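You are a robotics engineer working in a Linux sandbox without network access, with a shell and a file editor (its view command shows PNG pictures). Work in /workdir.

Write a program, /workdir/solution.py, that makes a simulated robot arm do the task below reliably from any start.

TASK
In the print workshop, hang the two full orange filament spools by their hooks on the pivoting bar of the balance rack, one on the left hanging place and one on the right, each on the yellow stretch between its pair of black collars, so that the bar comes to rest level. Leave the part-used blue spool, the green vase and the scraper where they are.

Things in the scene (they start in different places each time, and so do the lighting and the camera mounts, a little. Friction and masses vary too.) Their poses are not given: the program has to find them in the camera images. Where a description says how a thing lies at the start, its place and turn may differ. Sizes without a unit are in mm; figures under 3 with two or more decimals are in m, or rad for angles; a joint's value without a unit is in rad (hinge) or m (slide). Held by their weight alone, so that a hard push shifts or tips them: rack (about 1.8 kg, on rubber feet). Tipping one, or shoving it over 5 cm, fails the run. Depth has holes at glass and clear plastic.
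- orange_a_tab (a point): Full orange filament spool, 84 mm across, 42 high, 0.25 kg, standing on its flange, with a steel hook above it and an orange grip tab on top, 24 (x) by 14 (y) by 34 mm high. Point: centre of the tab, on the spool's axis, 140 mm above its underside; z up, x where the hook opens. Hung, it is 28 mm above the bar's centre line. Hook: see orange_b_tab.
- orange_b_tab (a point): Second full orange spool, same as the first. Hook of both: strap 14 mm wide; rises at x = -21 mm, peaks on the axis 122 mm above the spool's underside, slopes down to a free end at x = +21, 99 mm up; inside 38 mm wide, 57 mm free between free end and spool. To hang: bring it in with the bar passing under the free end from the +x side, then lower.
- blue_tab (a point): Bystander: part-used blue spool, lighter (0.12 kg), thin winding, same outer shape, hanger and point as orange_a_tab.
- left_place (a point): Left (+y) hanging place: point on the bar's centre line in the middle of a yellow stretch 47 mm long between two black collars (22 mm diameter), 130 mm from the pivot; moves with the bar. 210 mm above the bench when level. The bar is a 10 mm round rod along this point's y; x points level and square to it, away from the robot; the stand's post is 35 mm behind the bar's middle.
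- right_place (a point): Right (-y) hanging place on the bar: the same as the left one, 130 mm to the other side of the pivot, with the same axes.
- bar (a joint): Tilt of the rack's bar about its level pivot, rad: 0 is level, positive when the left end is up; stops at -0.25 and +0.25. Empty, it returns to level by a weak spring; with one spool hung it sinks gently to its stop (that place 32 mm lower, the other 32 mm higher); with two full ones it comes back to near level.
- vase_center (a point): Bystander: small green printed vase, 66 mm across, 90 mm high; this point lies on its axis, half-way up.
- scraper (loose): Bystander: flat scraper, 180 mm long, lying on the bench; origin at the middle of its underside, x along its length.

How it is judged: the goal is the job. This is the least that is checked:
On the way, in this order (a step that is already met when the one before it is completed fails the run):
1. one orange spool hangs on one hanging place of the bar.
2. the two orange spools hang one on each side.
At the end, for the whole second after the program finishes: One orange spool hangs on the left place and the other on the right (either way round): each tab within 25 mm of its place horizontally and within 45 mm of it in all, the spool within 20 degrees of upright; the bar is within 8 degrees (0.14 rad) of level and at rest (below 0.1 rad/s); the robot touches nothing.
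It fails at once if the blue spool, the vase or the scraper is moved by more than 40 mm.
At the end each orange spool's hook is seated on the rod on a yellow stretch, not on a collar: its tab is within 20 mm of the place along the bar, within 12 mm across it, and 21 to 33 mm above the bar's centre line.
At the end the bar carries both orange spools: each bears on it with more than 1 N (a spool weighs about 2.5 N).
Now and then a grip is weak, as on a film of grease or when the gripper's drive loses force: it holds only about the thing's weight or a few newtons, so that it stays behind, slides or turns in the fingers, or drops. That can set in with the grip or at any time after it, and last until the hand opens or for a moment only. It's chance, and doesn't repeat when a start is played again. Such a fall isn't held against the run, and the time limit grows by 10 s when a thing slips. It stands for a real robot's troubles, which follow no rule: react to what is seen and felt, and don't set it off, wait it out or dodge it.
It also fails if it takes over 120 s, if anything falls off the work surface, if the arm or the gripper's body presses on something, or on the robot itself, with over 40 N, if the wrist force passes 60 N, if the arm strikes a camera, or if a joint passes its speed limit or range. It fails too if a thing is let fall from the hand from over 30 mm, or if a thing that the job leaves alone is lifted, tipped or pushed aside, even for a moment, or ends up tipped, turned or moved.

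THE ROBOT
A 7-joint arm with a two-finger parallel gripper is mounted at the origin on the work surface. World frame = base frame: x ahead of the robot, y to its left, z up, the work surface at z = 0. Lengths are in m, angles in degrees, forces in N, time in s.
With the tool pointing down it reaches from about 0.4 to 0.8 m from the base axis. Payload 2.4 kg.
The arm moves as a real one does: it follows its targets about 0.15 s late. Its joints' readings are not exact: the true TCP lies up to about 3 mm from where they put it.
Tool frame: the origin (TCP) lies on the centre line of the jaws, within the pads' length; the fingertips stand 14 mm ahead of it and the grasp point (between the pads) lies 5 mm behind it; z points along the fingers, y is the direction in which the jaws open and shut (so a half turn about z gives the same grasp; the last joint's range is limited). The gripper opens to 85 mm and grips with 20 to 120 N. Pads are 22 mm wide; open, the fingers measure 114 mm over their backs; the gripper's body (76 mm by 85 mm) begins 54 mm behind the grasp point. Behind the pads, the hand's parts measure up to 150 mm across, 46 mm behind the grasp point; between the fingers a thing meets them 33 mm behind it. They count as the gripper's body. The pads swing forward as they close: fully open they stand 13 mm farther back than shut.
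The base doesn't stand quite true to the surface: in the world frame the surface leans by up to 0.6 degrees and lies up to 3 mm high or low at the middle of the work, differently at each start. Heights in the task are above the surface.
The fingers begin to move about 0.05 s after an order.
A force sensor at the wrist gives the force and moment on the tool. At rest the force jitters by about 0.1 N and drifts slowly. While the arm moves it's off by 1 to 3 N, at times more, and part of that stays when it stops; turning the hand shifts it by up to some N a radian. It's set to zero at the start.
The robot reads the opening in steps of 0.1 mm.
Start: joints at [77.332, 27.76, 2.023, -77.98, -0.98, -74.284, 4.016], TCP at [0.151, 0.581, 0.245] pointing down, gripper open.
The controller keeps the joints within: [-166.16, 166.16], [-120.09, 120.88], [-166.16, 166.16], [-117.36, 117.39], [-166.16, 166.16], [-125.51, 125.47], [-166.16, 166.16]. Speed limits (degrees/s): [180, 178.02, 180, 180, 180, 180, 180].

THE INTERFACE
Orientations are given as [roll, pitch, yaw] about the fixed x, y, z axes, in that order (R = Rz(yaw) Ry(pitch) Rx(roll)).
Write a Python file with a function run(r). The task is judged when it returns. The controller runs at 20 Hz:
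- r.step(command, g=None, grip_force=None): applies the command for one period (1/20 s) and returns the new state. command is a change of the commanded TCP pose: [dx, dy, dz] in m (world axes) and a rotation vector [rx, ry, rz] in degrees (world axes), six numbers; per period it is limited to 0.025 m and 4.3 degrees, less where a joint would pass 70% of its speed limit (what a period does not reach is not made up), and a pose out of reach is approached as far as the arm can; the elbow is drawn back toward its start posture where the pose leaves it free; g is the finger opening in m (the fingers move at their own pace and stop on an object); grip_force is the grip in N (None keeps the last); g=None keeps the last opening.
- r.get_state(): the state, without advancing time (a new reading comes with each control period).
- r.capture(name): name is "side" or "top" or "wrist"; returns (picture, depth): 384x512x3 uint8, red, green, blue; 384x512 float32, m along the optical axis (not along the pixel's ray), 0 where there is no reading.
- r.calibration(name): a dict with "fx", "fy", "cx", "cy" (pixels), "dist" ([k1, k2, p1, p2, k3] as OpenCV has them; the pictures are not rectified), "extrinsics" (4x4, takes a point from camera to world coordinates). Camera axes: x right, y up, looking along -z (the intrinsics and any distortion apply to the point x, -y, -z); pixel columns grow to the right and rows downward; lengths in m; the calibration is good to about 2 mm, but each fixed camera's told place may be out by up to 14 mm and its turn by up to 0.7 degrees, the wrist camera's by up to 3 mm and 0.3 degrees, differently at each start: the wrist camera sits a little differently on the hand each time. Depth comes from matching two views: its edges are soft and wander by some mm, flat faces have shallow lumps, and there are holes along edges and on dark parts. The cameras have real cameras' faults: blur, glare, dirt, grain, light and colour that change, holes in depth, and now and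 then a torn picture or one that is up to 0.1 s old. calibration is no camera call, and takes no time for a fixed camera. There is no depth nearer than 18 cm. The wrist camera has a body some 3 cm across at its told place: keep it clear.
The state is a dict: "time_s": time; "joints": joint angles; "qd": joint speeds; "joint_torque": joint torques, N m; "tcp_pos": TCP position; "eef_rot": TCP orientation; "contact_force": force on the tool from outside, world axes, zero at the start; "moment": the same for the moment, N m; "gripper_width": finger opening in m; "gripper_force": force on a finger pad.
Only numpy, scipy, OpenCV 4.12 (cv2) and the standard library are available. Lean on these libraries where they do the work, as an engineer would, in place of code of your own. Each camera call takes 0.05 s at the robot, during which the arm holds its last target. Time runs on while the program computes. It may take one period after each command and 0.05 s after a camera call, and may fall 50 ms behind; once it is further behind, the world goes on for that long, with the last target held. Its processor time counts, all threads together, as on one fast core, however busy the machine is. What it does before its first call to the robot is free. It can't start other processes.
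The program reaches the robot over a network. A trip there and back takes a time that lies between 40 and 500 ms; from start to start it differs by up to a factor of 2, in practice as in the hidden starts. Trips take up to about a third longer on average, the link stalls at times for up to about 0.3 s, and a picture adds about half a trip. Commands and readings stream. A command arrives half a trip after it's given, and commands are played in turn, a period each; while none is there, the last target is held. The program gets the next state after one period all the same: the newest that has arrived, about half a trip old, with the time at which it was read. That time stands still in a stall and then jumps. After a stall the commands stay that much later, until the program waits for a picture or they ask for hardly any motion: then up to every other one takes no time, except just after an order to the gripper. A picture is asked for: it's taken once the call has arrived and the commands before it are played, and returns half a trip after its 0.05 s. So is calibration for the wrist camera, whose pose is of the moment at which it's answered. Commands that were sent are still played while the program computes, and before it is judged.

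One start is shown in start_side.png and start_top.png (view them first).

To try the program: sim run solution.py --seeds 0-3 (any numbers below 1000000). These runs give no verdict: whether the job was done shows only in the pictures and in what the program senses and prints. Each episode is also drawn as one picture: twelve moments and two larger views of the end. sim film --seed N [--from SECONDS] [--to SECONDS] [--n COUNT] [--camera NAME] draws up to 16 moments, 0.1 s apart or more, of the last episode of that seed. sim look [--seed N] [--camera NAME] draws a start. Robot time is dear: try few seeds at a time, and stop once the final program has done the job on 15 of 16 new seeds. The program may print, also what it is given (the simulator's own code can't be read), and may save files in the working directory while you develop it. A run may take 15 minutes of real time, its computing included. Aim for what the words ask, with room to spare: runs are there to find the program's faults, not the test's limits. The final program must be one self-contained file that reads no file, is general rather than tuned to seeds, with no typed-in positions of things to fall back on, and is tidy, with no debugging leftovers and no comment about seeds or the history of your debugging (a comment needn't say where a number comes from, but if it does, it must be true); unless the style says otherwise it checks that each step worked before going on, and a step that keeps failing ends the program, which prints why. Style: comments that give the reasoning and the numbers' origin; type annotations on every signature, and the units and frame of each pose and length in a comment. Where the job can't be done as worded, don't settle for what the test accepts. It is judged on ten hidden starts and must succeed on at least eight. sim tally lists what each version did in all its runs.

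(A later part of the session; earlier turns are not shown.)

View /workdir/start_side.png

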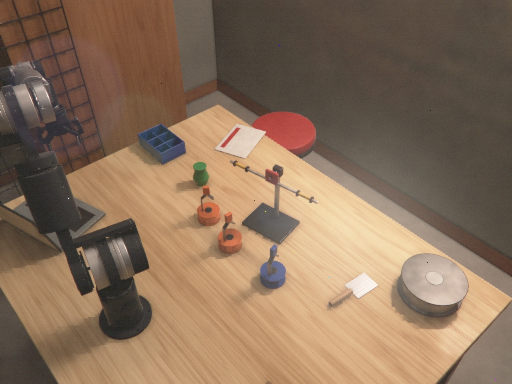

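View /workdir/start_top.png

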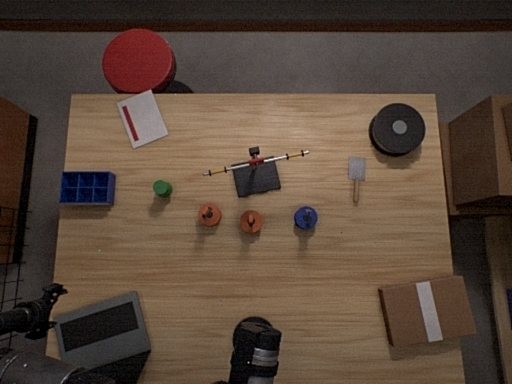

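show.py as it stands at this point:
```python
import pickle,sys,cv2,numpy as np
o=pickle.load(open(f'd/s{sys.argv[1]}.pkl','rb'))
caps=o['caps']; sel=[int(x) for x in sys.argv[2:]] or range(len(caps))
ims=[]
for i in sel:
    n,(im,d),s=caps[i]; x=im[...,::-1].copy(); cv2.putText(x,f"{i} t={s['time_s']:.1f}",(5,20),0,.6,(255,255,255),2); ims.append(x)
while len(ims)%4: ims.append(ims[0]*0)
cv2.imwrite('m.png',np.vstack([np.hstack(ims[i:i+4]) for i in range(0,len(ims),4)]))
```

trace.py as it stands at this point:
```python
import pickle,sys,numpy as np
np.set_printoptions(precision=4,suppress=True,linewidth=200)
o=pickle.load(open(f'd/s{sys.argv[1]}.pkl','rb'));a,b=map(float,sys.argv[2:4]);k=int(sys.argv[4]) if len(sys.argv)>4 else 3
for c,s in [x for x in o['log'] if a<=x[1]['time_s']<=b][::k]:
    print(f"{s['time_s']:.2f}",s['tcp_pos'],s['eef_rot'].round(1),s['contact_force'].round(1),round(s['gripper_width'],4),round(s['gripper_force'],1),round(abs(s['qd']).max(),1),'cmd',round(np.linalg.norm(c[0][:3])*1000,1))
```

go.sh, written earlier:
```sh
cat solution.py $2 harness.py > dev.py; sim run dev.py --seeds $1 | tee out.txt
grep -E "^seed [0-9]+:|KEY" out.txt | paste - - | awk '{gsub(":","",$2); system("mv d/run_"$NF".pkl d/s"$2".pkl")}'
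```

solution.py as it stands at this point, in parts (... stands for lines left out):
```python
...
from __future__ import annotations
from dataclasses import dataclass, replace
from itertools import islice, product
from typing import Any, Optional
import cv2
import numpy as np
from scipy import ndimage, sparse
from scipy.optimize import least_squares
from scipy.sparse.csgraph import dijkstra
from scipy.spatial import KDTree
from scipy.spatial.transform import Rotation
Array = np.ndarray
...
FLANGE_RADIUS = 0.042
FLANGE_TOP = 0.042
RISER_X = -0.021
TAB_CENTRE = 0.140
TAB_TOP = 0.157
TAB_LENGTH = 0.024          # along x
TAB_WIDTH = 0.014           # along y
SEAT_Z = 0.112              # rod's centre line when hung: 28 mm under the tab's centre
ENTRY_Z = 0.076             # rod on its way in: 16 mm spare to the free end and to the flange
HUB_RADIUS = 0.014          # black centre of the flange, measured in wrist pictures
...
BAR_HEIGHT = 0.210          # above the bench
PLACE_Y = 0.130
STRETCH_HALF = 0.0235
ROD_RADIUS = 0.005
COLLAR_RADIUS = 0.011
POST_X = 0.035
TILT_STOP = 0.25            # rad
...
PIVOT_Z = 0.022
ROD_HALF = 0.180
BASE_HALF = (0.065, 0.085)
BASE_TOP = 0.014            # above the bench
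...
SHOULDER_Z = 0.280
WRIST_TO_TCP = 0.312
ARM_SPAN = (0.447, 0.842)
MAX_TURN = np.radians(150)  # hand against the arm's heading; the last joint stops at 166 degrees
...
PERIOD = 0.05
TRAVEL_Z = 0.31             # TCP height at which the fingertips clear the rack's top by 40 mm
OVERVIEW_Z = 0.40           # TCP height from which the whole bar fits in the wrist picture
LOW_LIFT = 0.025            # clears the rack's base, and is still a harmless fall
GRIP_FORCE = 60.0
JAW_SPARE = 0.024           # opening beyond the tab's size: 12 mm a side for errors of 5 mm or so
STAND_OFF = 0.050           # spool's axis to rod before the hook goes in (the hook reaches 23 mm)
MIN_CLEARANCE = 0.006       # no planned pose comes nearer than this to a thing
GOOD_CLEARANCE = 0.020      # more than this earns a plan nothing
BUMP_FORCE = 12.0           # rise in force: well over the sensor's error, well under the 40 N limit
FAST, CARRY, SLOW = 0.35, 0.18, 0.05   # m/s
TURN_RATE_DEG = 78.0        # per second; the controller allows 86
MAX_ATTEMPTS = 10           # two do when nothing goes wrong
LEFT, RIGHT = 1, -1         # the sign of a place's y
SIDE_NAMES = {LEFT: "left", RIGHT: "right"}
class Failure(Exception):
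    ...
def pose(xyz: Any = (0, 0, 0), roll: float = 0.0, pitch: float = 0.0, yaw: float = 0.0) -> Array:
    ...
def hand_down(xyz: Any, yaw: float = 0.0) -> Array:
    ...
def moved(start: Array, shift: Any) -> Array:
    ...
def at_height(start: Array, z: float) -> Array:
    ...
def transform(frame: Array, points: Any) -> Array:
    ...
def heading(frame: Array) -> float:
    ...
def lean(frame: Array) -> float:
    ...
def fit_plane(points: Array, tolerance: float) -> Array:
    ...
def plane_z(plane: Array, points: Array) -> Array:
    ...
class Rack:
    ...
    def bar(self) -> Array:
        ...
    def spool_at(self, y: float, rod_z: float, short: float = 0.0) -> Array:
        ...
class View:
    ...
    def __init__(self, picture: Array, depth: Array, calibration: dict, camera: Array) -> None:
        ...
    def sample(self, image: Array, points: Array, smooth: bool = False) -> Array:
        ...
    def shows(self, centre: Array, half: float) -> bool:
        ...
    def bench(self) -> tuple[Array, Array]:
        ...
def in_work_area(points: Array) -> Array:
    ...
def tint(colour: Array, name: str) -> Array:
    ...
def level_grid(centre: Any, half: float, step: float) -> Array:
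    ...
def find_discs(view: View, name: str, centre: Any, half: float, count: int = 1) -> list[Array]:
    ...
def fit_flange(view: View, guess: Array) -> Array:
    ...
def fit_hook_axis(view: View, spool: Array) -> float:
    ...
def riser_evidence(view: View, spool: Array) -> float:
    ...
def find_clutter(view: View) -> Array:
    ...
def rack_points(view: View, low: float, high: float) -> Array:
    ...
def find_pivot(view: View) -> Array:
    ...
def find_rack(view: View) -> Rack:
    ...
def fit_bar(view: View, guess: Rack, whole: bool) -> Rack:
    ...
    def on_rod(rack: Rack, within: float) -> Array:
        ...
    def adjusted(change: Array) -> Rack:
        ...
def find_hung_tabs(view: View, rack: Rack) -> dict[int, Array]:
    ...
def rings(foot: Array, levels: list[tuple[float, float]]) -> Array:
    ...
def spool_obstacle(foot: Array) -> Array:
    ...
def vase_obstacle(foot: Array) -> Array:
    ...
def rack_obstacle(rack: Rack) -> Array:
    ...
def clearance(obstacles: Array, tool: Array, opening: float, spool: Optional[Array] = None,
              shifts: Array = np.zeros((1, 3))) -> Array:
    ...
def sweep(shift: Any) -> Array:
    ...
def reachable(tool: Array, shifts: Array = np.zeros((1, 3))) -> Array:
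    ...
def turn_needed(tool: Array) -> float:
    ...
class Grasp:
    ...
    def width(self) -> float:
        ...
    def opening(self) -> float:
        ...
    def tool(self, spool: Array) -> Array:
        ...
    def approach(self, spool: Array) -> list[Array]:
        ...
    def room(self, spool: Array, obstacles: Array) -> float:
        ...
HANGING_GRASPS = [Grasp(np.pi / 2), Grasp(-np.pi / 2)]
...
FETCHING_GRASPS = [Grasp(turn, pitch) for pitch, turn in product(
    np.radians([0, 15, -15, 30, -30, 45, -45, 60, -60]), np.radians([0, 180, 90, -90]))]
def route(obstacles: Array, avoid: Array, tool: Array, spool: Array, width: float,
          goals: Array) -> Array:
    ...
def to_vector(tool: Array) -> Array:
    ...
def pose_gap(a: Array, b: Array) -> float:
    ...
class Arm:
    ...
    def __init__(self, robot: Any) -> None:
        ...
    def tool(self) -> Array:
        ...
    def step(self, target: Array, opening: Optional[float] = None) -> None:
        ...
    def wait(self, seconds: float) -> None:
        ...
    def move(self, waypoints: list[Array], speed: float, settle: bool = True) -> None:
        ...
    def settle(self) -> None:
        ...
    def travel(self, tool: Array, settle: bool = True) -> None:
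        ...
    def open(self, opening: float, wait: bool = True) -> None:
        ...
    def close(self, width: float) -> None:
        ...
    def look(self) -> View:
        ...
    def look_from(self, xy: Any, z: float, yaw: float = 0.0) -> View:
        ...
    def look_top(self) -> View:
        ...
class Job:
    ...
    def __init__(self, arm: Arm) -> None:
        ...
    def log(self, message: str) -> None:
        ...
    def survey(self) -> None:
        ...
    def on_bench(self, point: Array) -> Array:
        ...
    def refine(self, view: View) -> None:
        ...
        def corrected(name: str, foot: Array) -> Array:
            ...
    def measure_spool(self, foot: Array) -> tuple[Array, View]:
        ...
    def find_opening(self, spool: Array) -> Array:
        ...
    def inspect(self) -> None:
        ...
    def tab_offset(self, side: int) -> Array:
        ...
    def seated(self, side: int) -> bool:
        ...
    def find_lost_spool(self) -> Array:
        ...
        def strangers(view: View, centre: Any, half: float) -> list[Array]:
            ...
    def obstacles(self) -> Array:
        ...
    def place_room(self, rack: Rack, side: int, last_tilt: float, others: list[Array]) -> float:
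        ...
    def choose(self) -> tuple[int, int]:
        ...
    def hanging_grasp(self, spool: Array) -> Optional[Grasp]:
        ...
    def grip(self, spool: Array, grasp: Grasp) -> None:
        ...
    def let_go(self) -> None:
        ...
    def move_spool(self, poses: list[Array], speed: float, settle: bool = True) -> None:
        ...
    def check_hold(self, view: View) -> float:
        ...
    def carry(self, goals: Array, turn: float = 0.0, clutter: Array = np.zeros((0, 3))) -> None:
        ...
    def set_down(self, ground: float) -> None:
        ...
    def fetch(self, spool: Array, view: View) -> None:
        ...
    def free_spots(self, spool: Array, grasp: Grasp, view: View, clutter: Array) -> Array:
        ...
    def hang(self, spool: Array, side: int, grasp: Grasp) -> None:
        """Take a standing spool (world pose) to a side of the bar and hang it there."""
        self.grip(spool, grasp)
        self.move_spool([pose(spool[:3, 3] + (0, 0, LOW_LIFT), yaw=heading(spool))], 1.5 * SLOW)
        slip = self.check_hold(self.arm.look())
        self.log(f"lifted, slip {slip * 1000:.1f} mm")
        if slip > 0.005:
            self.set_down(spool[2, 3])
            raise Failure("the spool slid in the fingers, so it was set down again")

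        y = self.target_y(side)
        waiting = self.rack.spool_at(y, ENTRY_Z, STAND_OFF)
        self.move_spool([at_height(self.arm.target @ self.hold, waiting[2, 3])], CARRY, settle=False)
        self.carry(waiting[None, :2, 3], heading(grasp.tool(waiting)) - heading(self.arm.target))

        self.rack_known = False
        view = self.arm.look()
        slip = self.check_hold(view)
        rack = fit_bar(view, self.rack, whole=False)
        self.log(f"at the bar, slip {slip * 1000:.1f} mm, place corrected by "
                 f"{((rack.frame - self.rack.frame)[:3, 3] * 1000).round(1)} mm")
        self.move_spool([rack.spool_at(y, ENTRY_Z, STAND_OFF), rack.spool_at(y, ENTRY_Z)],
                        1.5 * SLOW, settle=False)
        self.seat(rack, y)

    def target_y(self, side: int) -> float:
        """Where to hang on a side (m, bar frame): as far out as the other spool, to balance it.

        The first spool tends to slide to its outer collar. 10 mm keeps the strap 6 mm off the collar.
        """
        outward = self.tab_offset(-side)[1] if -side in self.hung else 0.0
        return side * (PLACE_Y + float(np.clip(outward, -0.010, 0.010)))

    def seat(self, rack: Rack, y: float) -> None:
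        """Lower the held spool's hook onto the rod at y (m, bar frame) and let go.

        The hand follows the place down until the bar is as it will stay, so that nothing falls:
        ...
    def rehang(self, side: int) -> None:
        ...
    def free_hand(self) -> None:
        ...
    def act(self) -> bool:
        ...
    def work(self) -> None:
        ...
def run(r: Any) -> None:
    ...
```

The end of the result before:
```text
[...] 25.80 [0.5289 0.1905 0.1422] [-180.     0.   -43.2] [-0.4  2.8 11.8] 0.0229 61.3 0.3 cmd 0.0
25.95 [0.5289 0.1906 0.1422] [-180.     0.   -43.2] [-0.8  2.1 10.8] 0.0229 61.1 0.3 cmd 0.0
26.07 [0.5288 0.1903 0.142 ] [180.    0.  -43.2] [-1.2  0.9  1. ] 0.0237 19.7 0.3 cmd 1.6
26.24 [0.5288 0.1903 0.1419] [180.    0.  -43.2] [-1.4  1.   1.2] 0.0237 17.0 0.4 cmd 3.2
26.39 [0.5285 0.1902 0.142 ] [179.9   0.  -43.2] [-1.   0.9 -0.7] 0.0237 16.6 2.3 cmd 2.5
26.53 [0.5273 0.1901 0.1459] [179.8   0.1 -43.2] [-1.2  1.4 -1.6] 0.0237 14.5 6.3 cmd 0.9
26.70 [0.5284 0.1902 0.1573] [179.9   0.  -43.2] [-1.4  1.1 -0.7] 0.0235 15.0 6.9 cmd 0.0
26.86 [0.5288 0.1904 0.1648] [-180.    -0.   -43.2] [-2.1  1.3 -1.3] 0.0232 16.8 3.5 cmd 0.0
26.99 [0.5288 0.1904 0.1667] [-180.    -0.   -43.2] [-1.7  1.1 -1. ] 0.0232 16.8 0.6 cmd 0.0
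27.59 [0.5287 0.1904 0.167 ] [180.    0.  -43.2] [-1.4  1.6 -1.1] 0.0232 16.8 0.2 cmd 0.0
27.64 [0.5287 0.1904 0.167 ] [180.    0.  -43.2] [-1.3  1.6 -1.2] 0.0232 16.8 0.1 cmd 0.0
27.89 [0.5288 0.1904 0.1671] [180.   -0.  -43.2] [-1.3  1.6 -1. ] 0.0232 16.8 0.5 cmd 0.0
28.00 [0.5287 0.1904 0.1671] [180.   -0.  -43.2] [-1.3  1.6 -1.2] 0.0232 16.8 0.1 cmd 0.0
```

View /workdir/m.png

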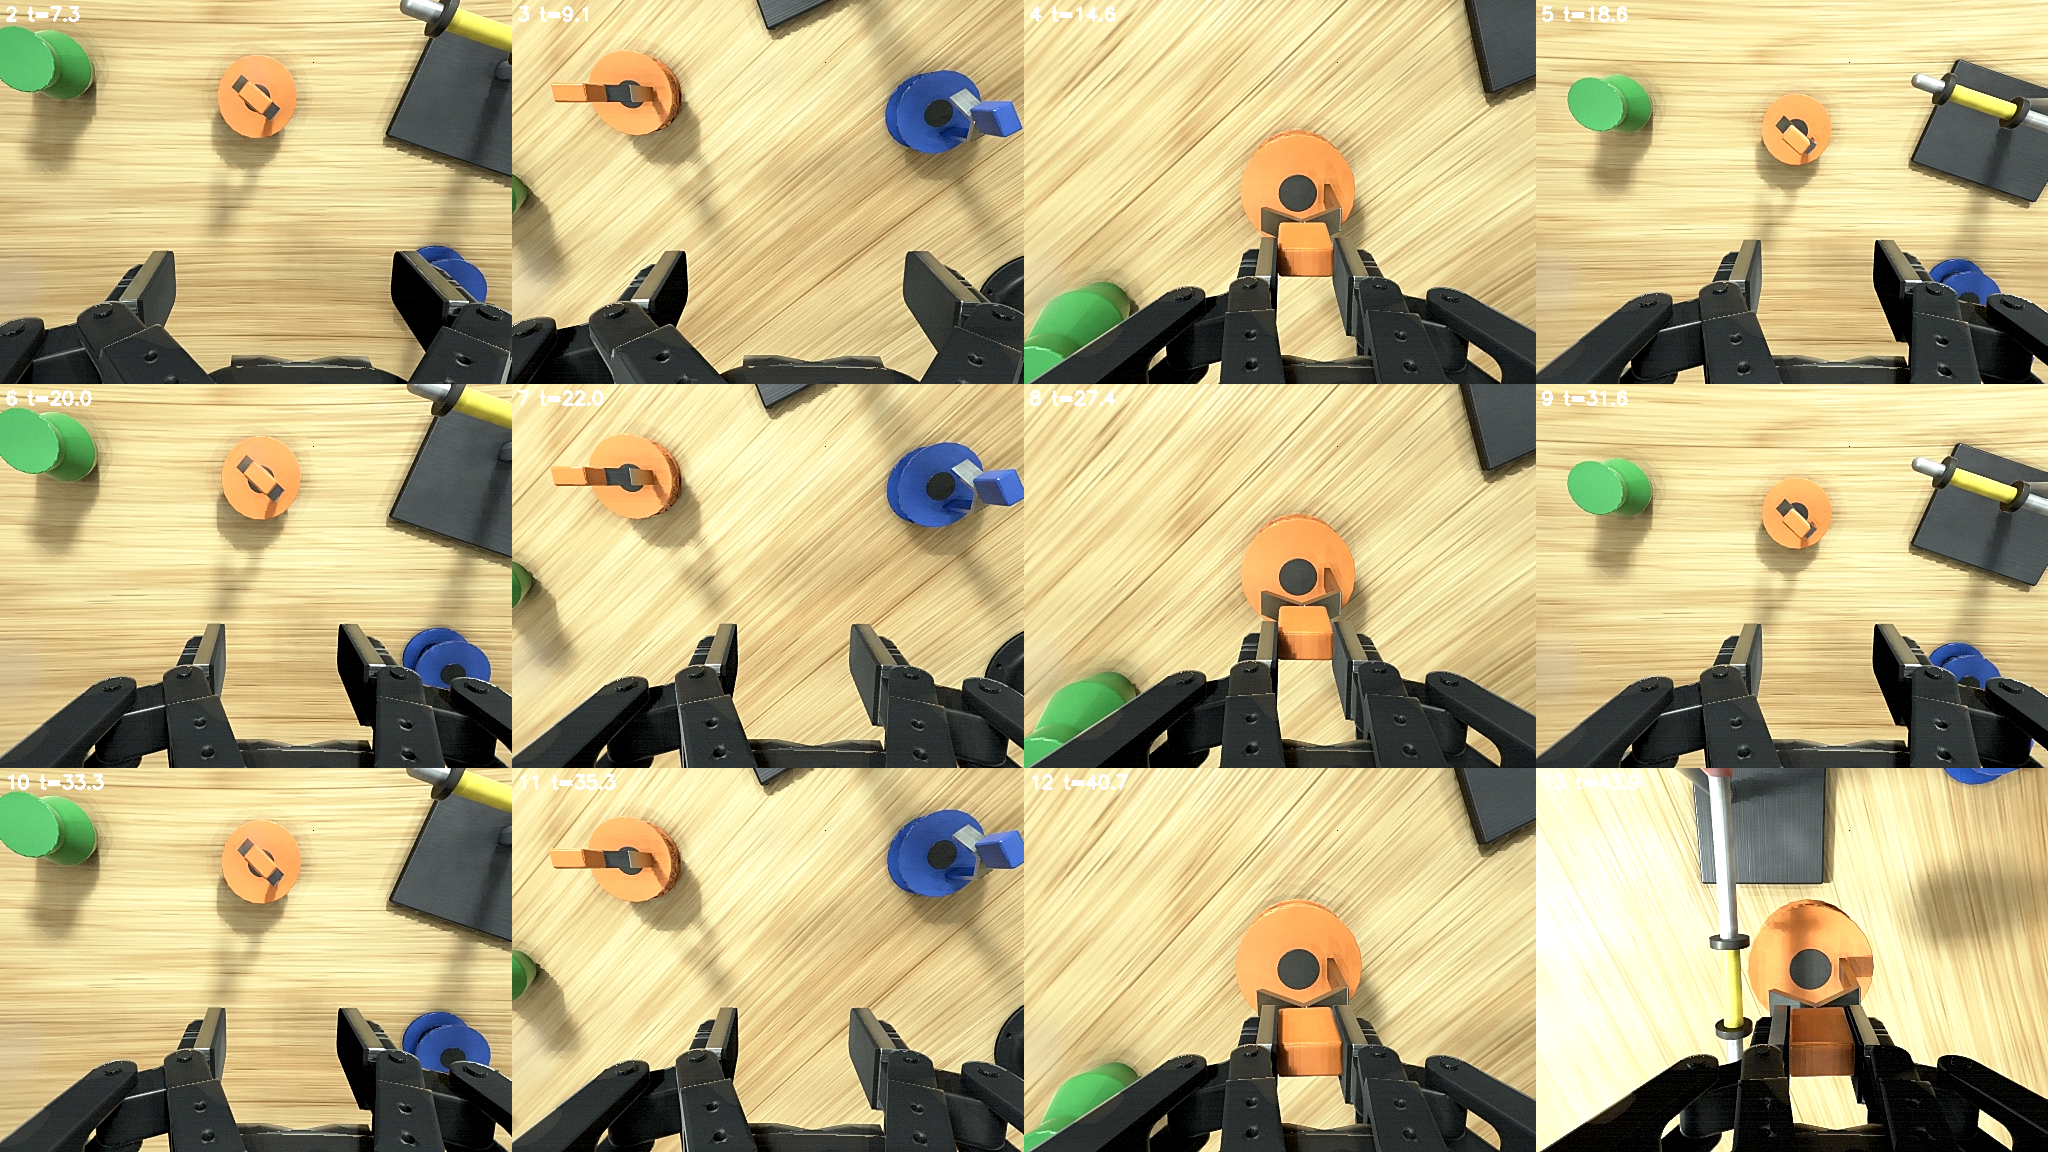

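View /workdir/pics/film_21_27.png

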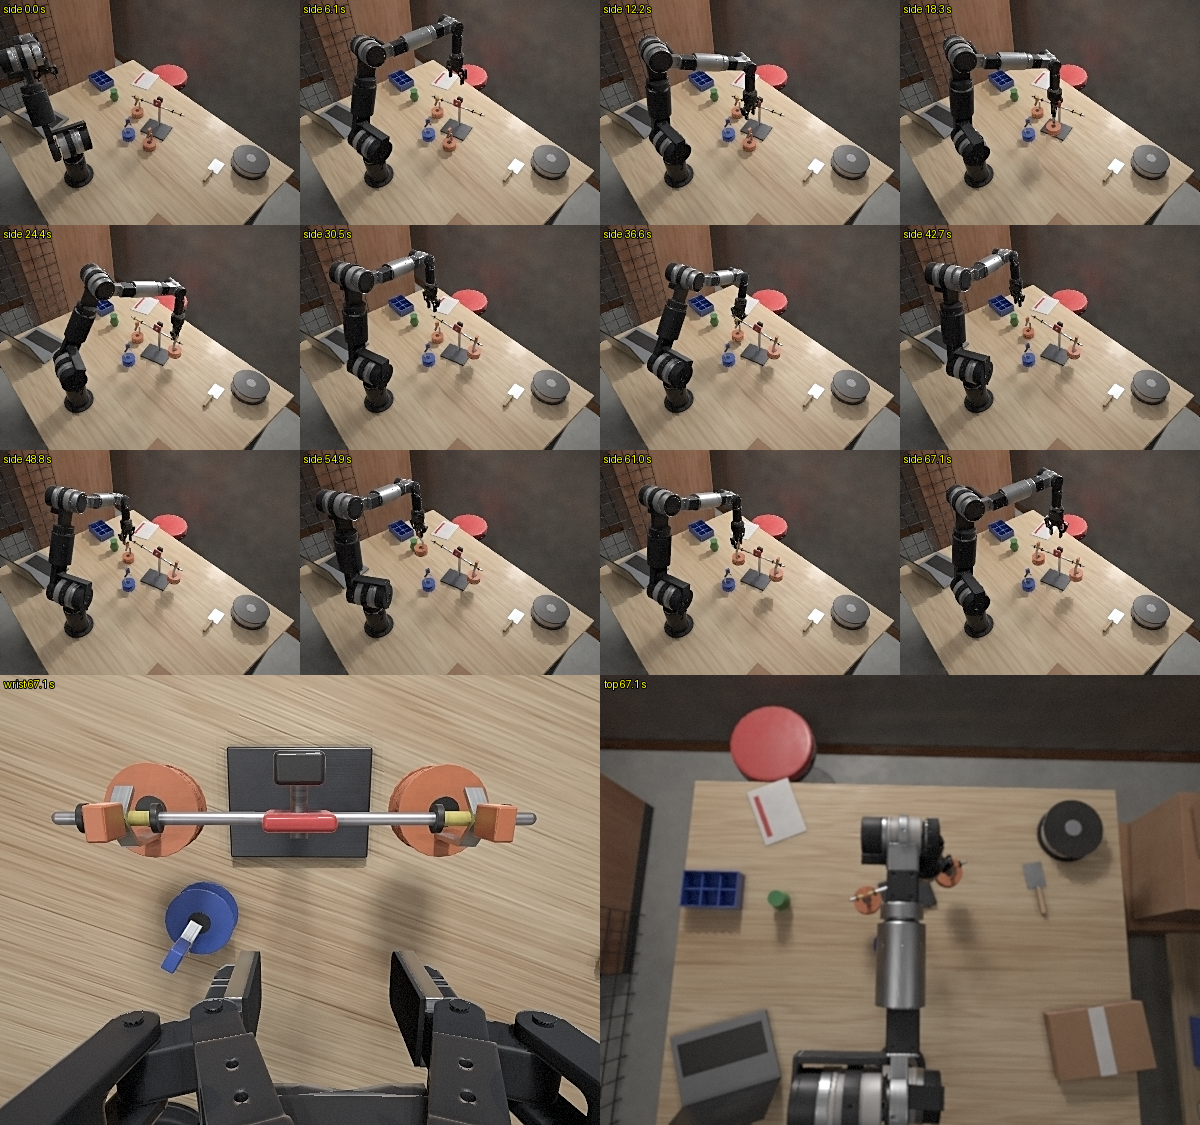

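```bash
cd /workdir; python3 - <<'E'
s=open('solution.py').read()
def rep(a,b,n=1):
    global s
    assert s.count(a)>=1,a
    s=s.replace(a,b)
rep('''        if slip > 0.005:
            self.set_down(spool[2, 3])
            raise Failure("the spool slid in the fingers, so it was set down again")''','''        if slip > 0.005 or self.arm.state["gripper_force"] < GRIP_FORCE / 2:
            self.set_down(spool[2, 3])
            raise Failure("the grip was weak, so the spool was set down again")''')
rep('''        The first spool tends to slide to its outer collar. 10 mm keeps the strap 6 mm off the collar.
        """
        outward = self.tab_offset(-side)[1] if -side in self.hung else 0.0
        return side * (PLACE_Y + float(np.clip(outward, -0.010, 0.010)))''','''        The first spool may slide to its outer collar; the 11 mm limit keeps this strap 5 mm off its own.
        """
        if -side not in self.hung:
            return side * PLACE_Y
        # On the lower end a tab reads further in than its hook sits: by 4.5 mm at the stop, as measured.
        outward = self.tab_offset(-side)[1] + 0.018 * side * self.rack.tilt
        return side * (PLACE_Y + float(np.clip(outward, -0.011, 0.011)))''')
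open('solution.py','w').write(s)
E
cat > mkinj.sh <<'E'
# usage: mkinj.sh "{(holding picture number): steps after it}"
cat > inj.py <<F

_run0=run
class _I:
    def __init__(s,r): s.r=r; s.n=0; s.cd=None; s.plan=$1; s.g=None
    def capture(s,n):
        im=s.r.capture(n)
        if s.r.get_state()['gripper_force']>3:
            s.n+=1
            if s.n in s.plan: s.cd=s.plan[s.n]
        return im
    def step(s,c,g=None,f=None):
        if g is not None: s.g=g
        if s.cd is not None:
            if s.cd==0: g=0.029; print('INJECT',s.r.get_state()['time_s'])
            if s.cd==-6: g=s.g; s.cd=None
            else: s.cd-=1
        return s.r.step(c,g,f)
    def __getattr__(s,n): return getattr(s.r,n)
def run(r): _run0(_I(r))
F
E
bash mkinj.sh "{1:38,3:0}"; bash go.sh 12,21,16 inj.py
```

```text
seed 12: ran (49.41 s, 1.52 s of it while the program computed)
  peaks (forces smoothed over 0.04 s; joint_speed as a share of its limit): {'wrist_N': 4.9, 'joint_speed': 0.5}
  printed:
    [  5.0 s] next: the left place, with 82 mm of room
    [ 10.5 s] spool at [ 0.348  0.254 -0.   ], opening toward -159 deg (certainty 1.0)
    [ 16.0 s] lifted, slip 1.2 mm
    INJECT 17.9833
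    [ 18.7 s] trouble: the spool slipped out of the fingers
    [ 22.0 s] next: the left place, with 82 mm of room
    [ 23.7 s] trouble: the spool's hook is not in view
    [ 25.2 s] next: the left place, with 82 mm of room
    [ 26.6 s] trouble: the spool's hook is not in view
    [ 28.1 s] next: the left place, with 82 mm of room
    [ 29.7 s] trouble: the spool's hook is not in view
    [ 31.2 s] next: the left place, with 82 mm of room
    [ 32.8 s] trouble: the spool's hook is not in view
    [ 34.3 s] next: the left place, with 82 mm of room
    [ 35.7 s] trouble: the spool's hook is not in view
    [ 37.4 s] next: the left place, with 82 mm of room
    [ 39.0 s] trouble: the spool's hook is not in view
    [ 40.4 s] next: the left place, with 82 mm of room
    [ 41.9 s] trouble: the spool's hook is not in view
    [ 43.3 s] next: the left place, with 82 mm of room
    [ 44.8 s] trouble: the spool's hook is not in view
    [ 46.2 s] next: the left place, with 82 mm of room
    [ 47.9 s] trouble: the spool's hook is not in view
    Stopped: not done after 10 attempts
    KEY 1521077188
seed 21: ran (113.75 s, 2.36 s of it while the program computed)
  peaks (forces smoothed over 0.04 s; joint_speed as a share of its limit): {'wrist_N': 12.37, 'joint_speed': 0.49}
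  printed:
    [  5.4 s] next: the left place, with 8 mm of room
    [ 10.4 s] spool at [ 0.524  0.183 -0.001], opening toward -2 deg (certainty 0.9)
    [ 16.1 s] lifted, slip 1.2 mm
    INJECT 18.05
    [ 19.4 s] at the bar, slip 21.2 mm, place corrected by [0.5 1.4 1.4] mm
    [ 19.4 s] trouble: the spool slipped out of the fingers
    [ 24.2 s] bar tilt -0.013 rad
    [ 26.1 s] next: the left place, with 8 mm of room
    [ 27.7 s] fetching the spool at [ 0.647  0.092 -0.001], hand leaning -15 deg, with 20 mm of room
    [ 37.4 s] next: the left place, with 8 mm of room
    [ 41.5 s] spool at [ 0.648  0.173 -0.002], opening toward -21 deg (certainty 1.0)
    [ 47.2 s] lifted, slip 0.8 mm
    [ 50.1 s] at the bar, slip 0.1 mm, place corrected by [1.5 1.6 1.4] mm
    INJECT 50.15
    [ 51.0 s] trouble: the spool slipped out of the fingers
    [ 55.9 s] bar tilt -0.012 rad
    [ 57.7 s] next: the left place, with 8 mm of room
    [ 59.3 s] fetching the spool at [ 0.65   0.075 -0.001], hand leaning -30 deg, with 20 mm of room
    [ 69.2 s] next: the left place, with 8 mm of room
    [ 73.4 s] spool at [ 0.63   0.154 -0.002], opening toward -26 deg (certainty 1.0)
    [ 79.1 s] lifted, slip 0.9 mm
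    [ 81.9 s] at the bar, slip 0.1 mm, place corrected by [0.9 1.5 1.4] mm
    [ 89.7 s] bar tilt -0.262 rad; left tab [ 1.   3.5 26.9] mm
    [ 89.7 s] next: the right place, with 10 mm of room
    [ 93.6 s] spool at [ 0.487 -0.013  0.001], opening toward 120 deg (certainty 0.6)
    [ 99.3 s] lifted, slip 1.0 mm
    [103.9 s] at the bar, slip 0.1 mm, place corrected by [-1.8  2.6  0.3] mm
    [112.2 s] bar tilt -0.010 rad; left tab [ 1.   5.7 26.7] mm; right tab [-0.1  4.2 27.2] mm
    [112.2 s] done: both spools hang and the bar is level
    KEY 3749461692
seed 16: ran (103.61 s, 1.86 s of it while the program computed)
  peaks (forces smoothed over 0.04 s; joint_speed as a share of its limit): {'wrist_N': 5.94, 'joint_speed': 0.5}
  printed:
    [  5.1 s] next: the left place, with 82 mm of room
    [  7.4 s] fetching the spool at [0.531 0.334 0.001], hand leaning 0 deg, with 20 mm of room
    [ 17.3 s] next: the left place, with 82 mm of room
    [ 21.5 s] spool at [0.551 0.356 0.001], opening toward 57 deg (certainty 1.0)
    [ 27.2 s] lifted, slip 25.1 mm
    INJECT 29.1417
    [ 29.6 s] trouble: the grip was weak, so the spool was set down again
    [ 31.4 s] next: the left place, with 82 mm of room
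    [ 34.9 s] spool at [0.55  0.353 0.001], opening toward 54 deg (certainty 1.0)
    [ 40.6 s] lifted, slip 0.8 mm
    [ 41.5 s] trouble: the spool slipped out of the fingers
    [ 45.2 s] next: the left place, with 82 mm of room
    [ 48.6 s] spool at [0.56  0.36  0.001], opening toward 53 deg (certainty 1.0)
    [ 54.1 s] lifted, slip 0.6 mm
    INJECT 54.1333
    [ 54.9 s] trouble: the spool slipped out of the fingers
    [ 58.5 s] next: the left place, with 82 mm of room
    [ 62.1 s] spool at [0.563 0.363 0.001], opening toward 51 deg (certainty 1.0)
    [ 67.8 s] lifted, slip 0.9 mm
    [ 72.0 s] at the bar, slip 0.2 mm, place corrected by [0.1 2.1 0.9] mm
    [ 79.5 s] bar tilt -0.253 rad; left tab [-0.2 11.8 27.1] mm
    [ 79.5 s] next: the right place, with 82 mm of room
    [ 84.0 s] spool at [ 0.506 -0.208  0.003], opening toward 132 deg (certainty 0.6)
    [ 89.5 s] lifted, slip 1.0 mm
    [ 93.5 s] at the bar, slip 0.1 mm, place corrected by [-0.9  4.4  0.5] mm
    [102.0 s] bar tilt -0.041 rad; left tab [ 0.3 14.  26.8] mm; right tab [ 1.   7.9 26.8] mm
    [102.0 s] done: both spools hang and the bar is level
    KEY 3170417058
seed 12 drawn, picture: /workdir/pics/film_24_12.png
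seed 16 drawn, picture: /workdir/pics/film_24_16.png
seed 21 drawn, picture: /workdir/pics/film_24_21.png
3 run
```

```bash
cd /workdir; python3 show.py 12 4 5 6 7; cp m.png m0.png; python3 show.py 21 5 6 7 8 9 10 11 12 13 14 15 16; sim film --seed 12 --from 17.9 --to 20 --n 12 --camera side; python3 trace.py 16 40 42.5 2
```

View /workdir/m0.png

View /workdir/m.png

```text
picture: /workdir/pics/part_1_12.png
40.05 [0.5499 0.3534 0.1677] [-180.    -0.1  -36. ] [-1.8  2.4 -2.6] 0.0229 59.9 0.9 cmd 0.0
40.70 [0.5499 0.3534 0.168 ] [180.   -0.1 -36. ] [-1.6  2.5 -2.5] 0.0229 59.9 0.1 cmd 1.3
40.78 [0.5499 0.3534 0.1681] [180.   -0.1 -36. ] [-1.6  2.5 -2.6] 0.0229 59.9 0.2 cmd 3.9
40.89 [0.5499 0.3534 0.168 ] [180.   -0.1 -36. ] [-1.6  2.4 -2.5] 0.0229 59.9 0.1 cmd 6.4
40.99 [0.5499 0.3534 0.1681] [180.  -0. -36.] [-1.5  2.4 -2.8] 0.0229 59.9 0.6 cmd 9.0
41.10 [0.5495 0.3533 0.1698] [179.9  -0.  -36. ] [-1.7  2.5 -3. ] 0.0229 59.9 4.9 cmd 9.0
41.16 [0.5495 0.3532 0.1726] [179.9  -0.  -36. ] [-2.1  2.1 -3.8] 0.0229 60.0 7.3 cmd 9.0
41.30 [0.5498 0.3533 0.1865] [179.9  -0.  -36. ] [-1.8  1.8 -1. ] 0.0235 16.4 14.5 cmd 8.1
41.39 [0.5501 0.3535 0.2002] [-180.    -0.1  -36. ] [-2.   1.8 -0.5] 0.0149 0.0 19.0 cmd 5.5
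41.50 [0.5504 0.3537 0.2192] [-179.9   -0.1  -36. ] [-1.9  2.1  0.2] 0.0003 0.0 21.3 cmd 0.0
41.61 [0.5505 0.3537 0.2386] [-179.9   -0.1  -36. ] [-2.1  2.6  0.1] 0.0 0.0 21.8 cmd 0.0
41.68 [0.5506 0.3538 0.2515] [-179.8   -0.1  -36. ] [-1.6  2.1 -0.1] 0.0 0.0 19.6 cmd 0.0
41.79 [0.5509 0.354  0.266 ] [-179.7   -0.2  -36. ] [-2.2  2.2  0.5] 0.0 0.0 11.7 cmd 0.0
41.90 [0.5505 0.3538 0.2724] [-179.8   -0.1  -36. ] [-2.1  2.1  0.6] 0.0108 0.0 4.7 cmd 0.0
41.98 [0.5501 0.3535 0.2732] [-179.9   -0.1  -36. ] [-2.   2.4  0.2] 0.0221 0.0 1.9 cmd 0.0
42.10 [0.5498 0.3533 0.2734] [180.   -0.1 -36. ] [-2.   2.2  0.1] 0.0296 0.0 0.3 cmd 0.7
42.21 [0.5498 0.3533 0.2735] [180.   -0.1 -36. ] [-1.9  2.1 -0. ] 0.0296 0.0 0.3 cmd 2.1
42.31 [0.5498 0.3534 0.2736] [180.   -0.1 -36. ] [-1.9  2.2  0.1] 0.0296 0.0 0.2 cmd 3.6
42.39 [0.5498 0.3534 0.2736] [180.   -0.1 -36. ] [-1.9  2.3 -0. ] 0.0296 0.0 0.2 cmd 5.0
```

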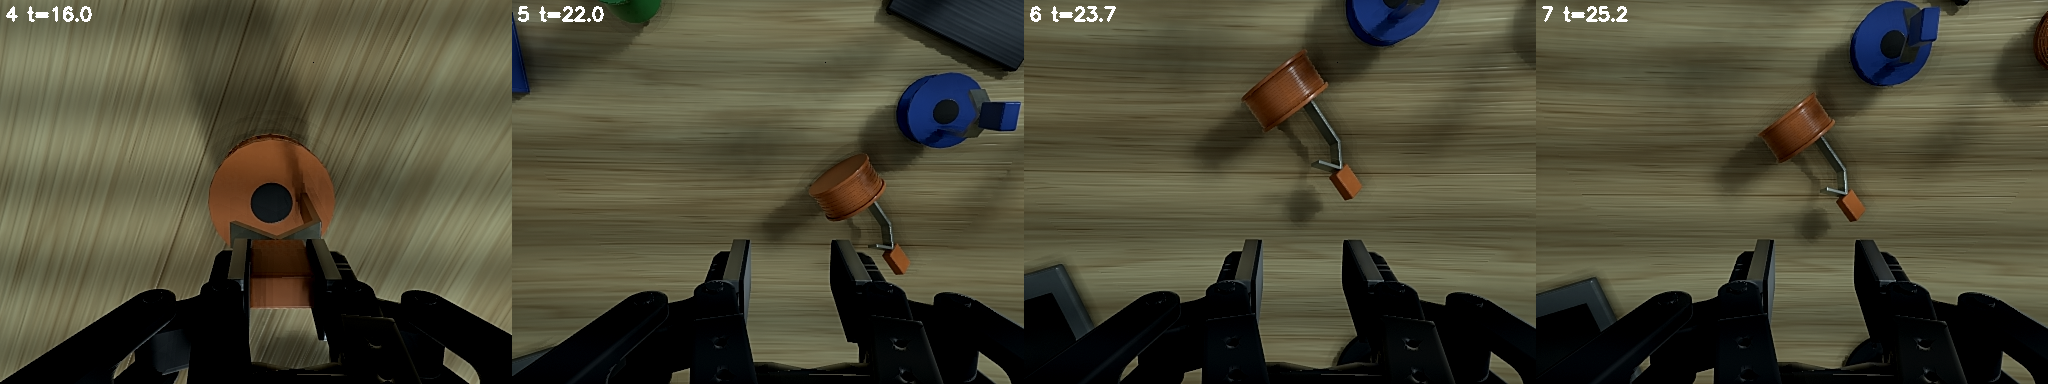

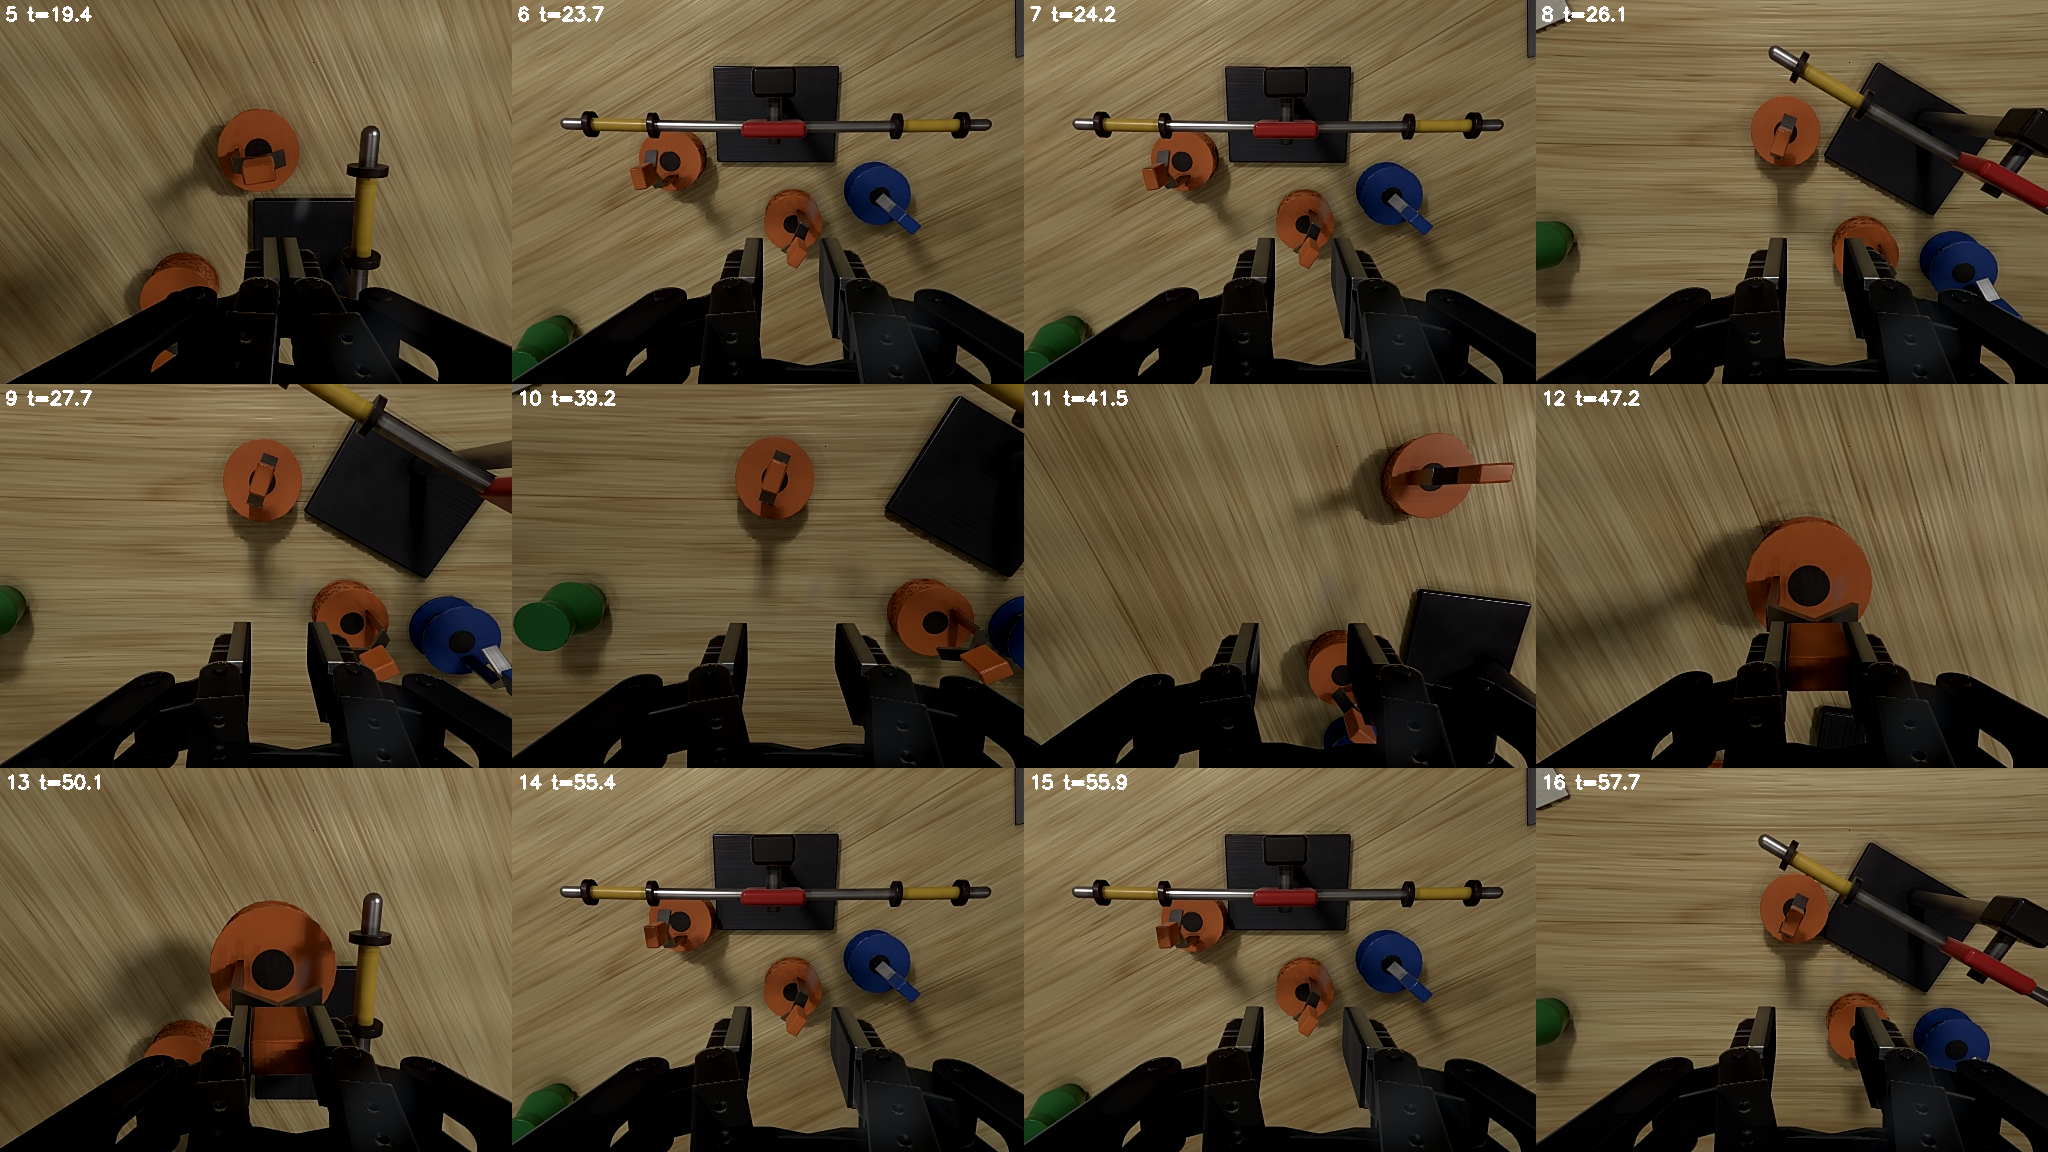

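View /workdir/pics/part_1_12.png

```bash
cd /workdir; python3 trace.py 12 17.6 19.2 2; python3 - <<'E'
import pickle,numpy as np
from scipy.spatial.transform import Rotation as Rot
def frames(q):
    r=lambda a,v:Rot.from_euler(a,v,degrees=True).as_matrix()
    Rs=[np.eye(3)]
    for a,s,v in zip('zyzyzyz',[1,1,1,-1,1,-1,1],q): Rs.append(Rs[-1]@r(a,s*v))
    return Rs
S=[s for c,s in pickle.load(open('d/s21.pkl','rb'))['log'][::5]]
A=np.vstack([np.hstack(frames(s['joints'])) for s in S]);b=np.concatenate([s['tcp_pos'] for s in S])
cols=[2,11,17,23,4,10,16];x=np.linalg.lstsq(A[:,cols],b,rcond=None)[0];print(x,abs(A[:,cols]@x-b).max())
import glob
for f in glob.glob('d/s*.pkl'):
    Q=np.array([s['joints'] for c,s in pickle.load(open(f,'rb'))['log']]);print(f,Q.min(0).round(),Q.max(0).round())
E
```

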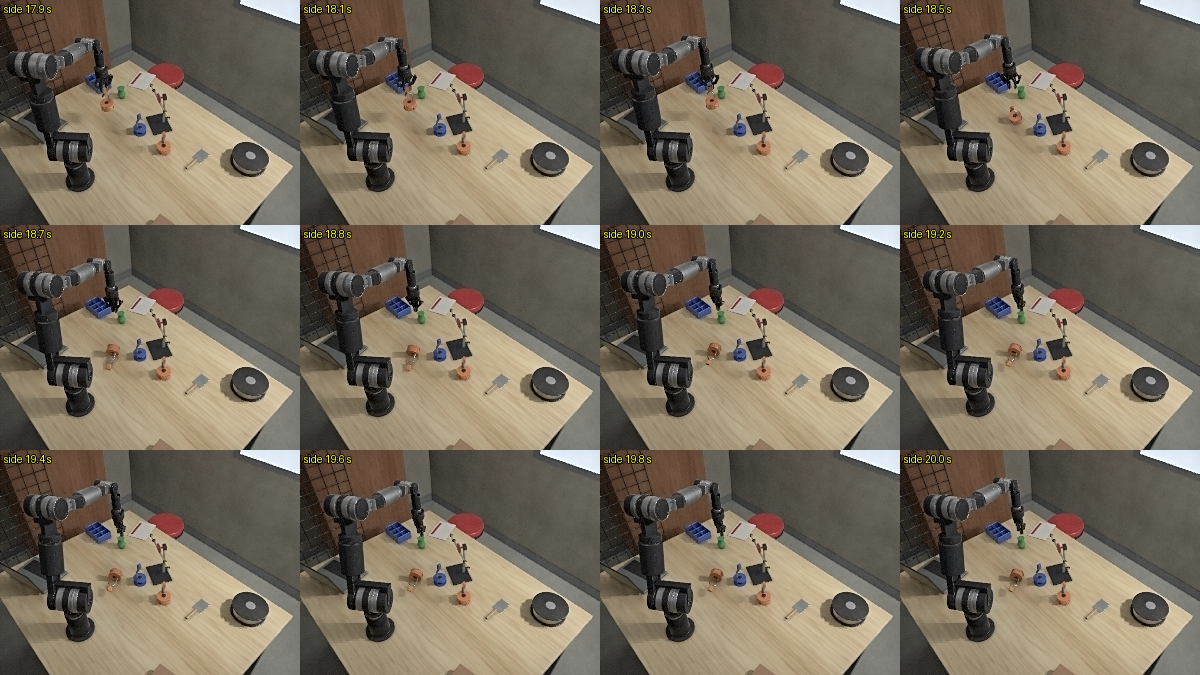

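```text
17.63 [0.3566 0.2535 0.2813] [179.8  -0.1 103.4] [-0.9  0.1 -2.7] 0.0229 58.9 47.0 cmd 4.8
17.73 [0.3641 0.2517 0.2813] [179.7  -0.   97.5] [-1.  -1.  -3.3] 0.0229 58.8 57.9 cmd 4.5
17.82 [0.3719 0.249  0.2811] [179.6  -0.   91.4] [-0.6 -1.1 -2.7] 0.0229 58.8 52.8 cmd 4.5
17.91 [0.3788 0.2463 0.281 ] [179.6  -0.   85.2] [-0.6 -0.  -2.1] 0.0229 58.8 59.2 cmd 4.5
18.02 [0.388  0.2429 0.2811] [179.5  -0.   77.2] [ 0.  -0.3 -2.2] 0.0229 58.8 64.0 cmd 4.5
18.13 [0.3984 0.2405 0.2812] [179.4  -0.1  68.2] [-0.6 -0.9 -2.9] 0.0229 58.8 67.1 cmd 4.5
18.21 [0.4051 0.2401 0.2812] [179.3  -0.1  62.4] [-0.5  0.3 -1.9] 0.0229 58.8 68.0 cmd 4.5
18.32 [0.4156 0.2402 0.2812] [179.2  -0.2  53.3] [0.1 0.4 0.4] 0.0265 0.0 67.5 cmd 4.5
18.39 [0.4218 0.2404 0.2814] [179.1  -0.3  48.1] [-0.1  0.6  0.3] 0.029 0.0 67.7 cmd 4.6
18.52 [0.4338 0.2407 0.2815] [179.   -0.4  37.7] [-0.4  0.5  0.5] 0.029 0.0 67.7 cmd 4.6
18.62 [0.4421 0.2409 0.2815] [179.   -0.5  30.6] [-0.9  0.   0. ] 0.0266 0.0 67.8 cmd 4.7
18.73 [0.4527 0.2411 0.2815] [178.9  -0.6  21.5] [-0.5  0.9  0.5] 0.0095 0.0 67.7 cmd 5.1
18.82 [0.461  0.2413 0.2815] [178.9  -0.7  14.3] [-0.2  1.9  0.7] 0.0001 0.0 67.7 cmd 0.0
18.91 [0.4686 0.2414 0.2814] [178.9  -0.8   7.8] [-0.6  0.9  0.1] 0.0 0.0 67.1 cmd 0.0
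19.02 [0.4785 0.2402 0.2814] [178.9  -0.9  -0.6] [-0.5  1.2  0.1] 0.0 0.0 65.3 cmd 0.0
19.13 [0.4872 0.2369 0.2811] [178.8  -1.   -7.2] [0.5 1.  0.4] 0.0121 0.0 27.1 cmd 0.0
[ 0.26758  0.43986  0.40659  0.30032  0.0764  -0.0644  -0.0463 ] 6.661338147750939e-16
d/s27.pkl [ -22.    0.  -23. -110.   -4. -101. -121.] [ 77.  40.  12. -58.   8. -52.  85.]
d/s12.pkl [  12.   -6.  -20. -113.   -2.  -94.  -81.] [ 77.  28.   4. -60.   8. -52.  46.]
d/s36.pkl [ -30.    0.  -28. -104.   -2.  -91.  -93.] [ 77.  34.   5. -69.   8. -59. 119.]
d/s21.pkl [ -13.   -4.  -21. -108.  -26.  -97.  -66.] [ 77.  41.  16. -50.   9. -29. 106.]
d/s3.pkl [ -24.   -0.  -27. -107.   -4.  -94.  -90.] [ 77.  34.  12. -60.  10. -53. 115.]
d/s1.pkl [ -15.  -11.  -27. -113.   -7.  -96.  -82.] [ 77.  42.  17. -47.   7. -54. 123.]
d/s2.pkl [  -5.   -9.  -16. -112.   -8. -100.  -83.] [ 77.  39.  19. -45.   7. -54.  89.]
d/s16.pkl [ -18.   -0.  -20. -104.   -6.  -92.  -62.] [ 77.  41.  14. -56.   7. -58.  92.]
```

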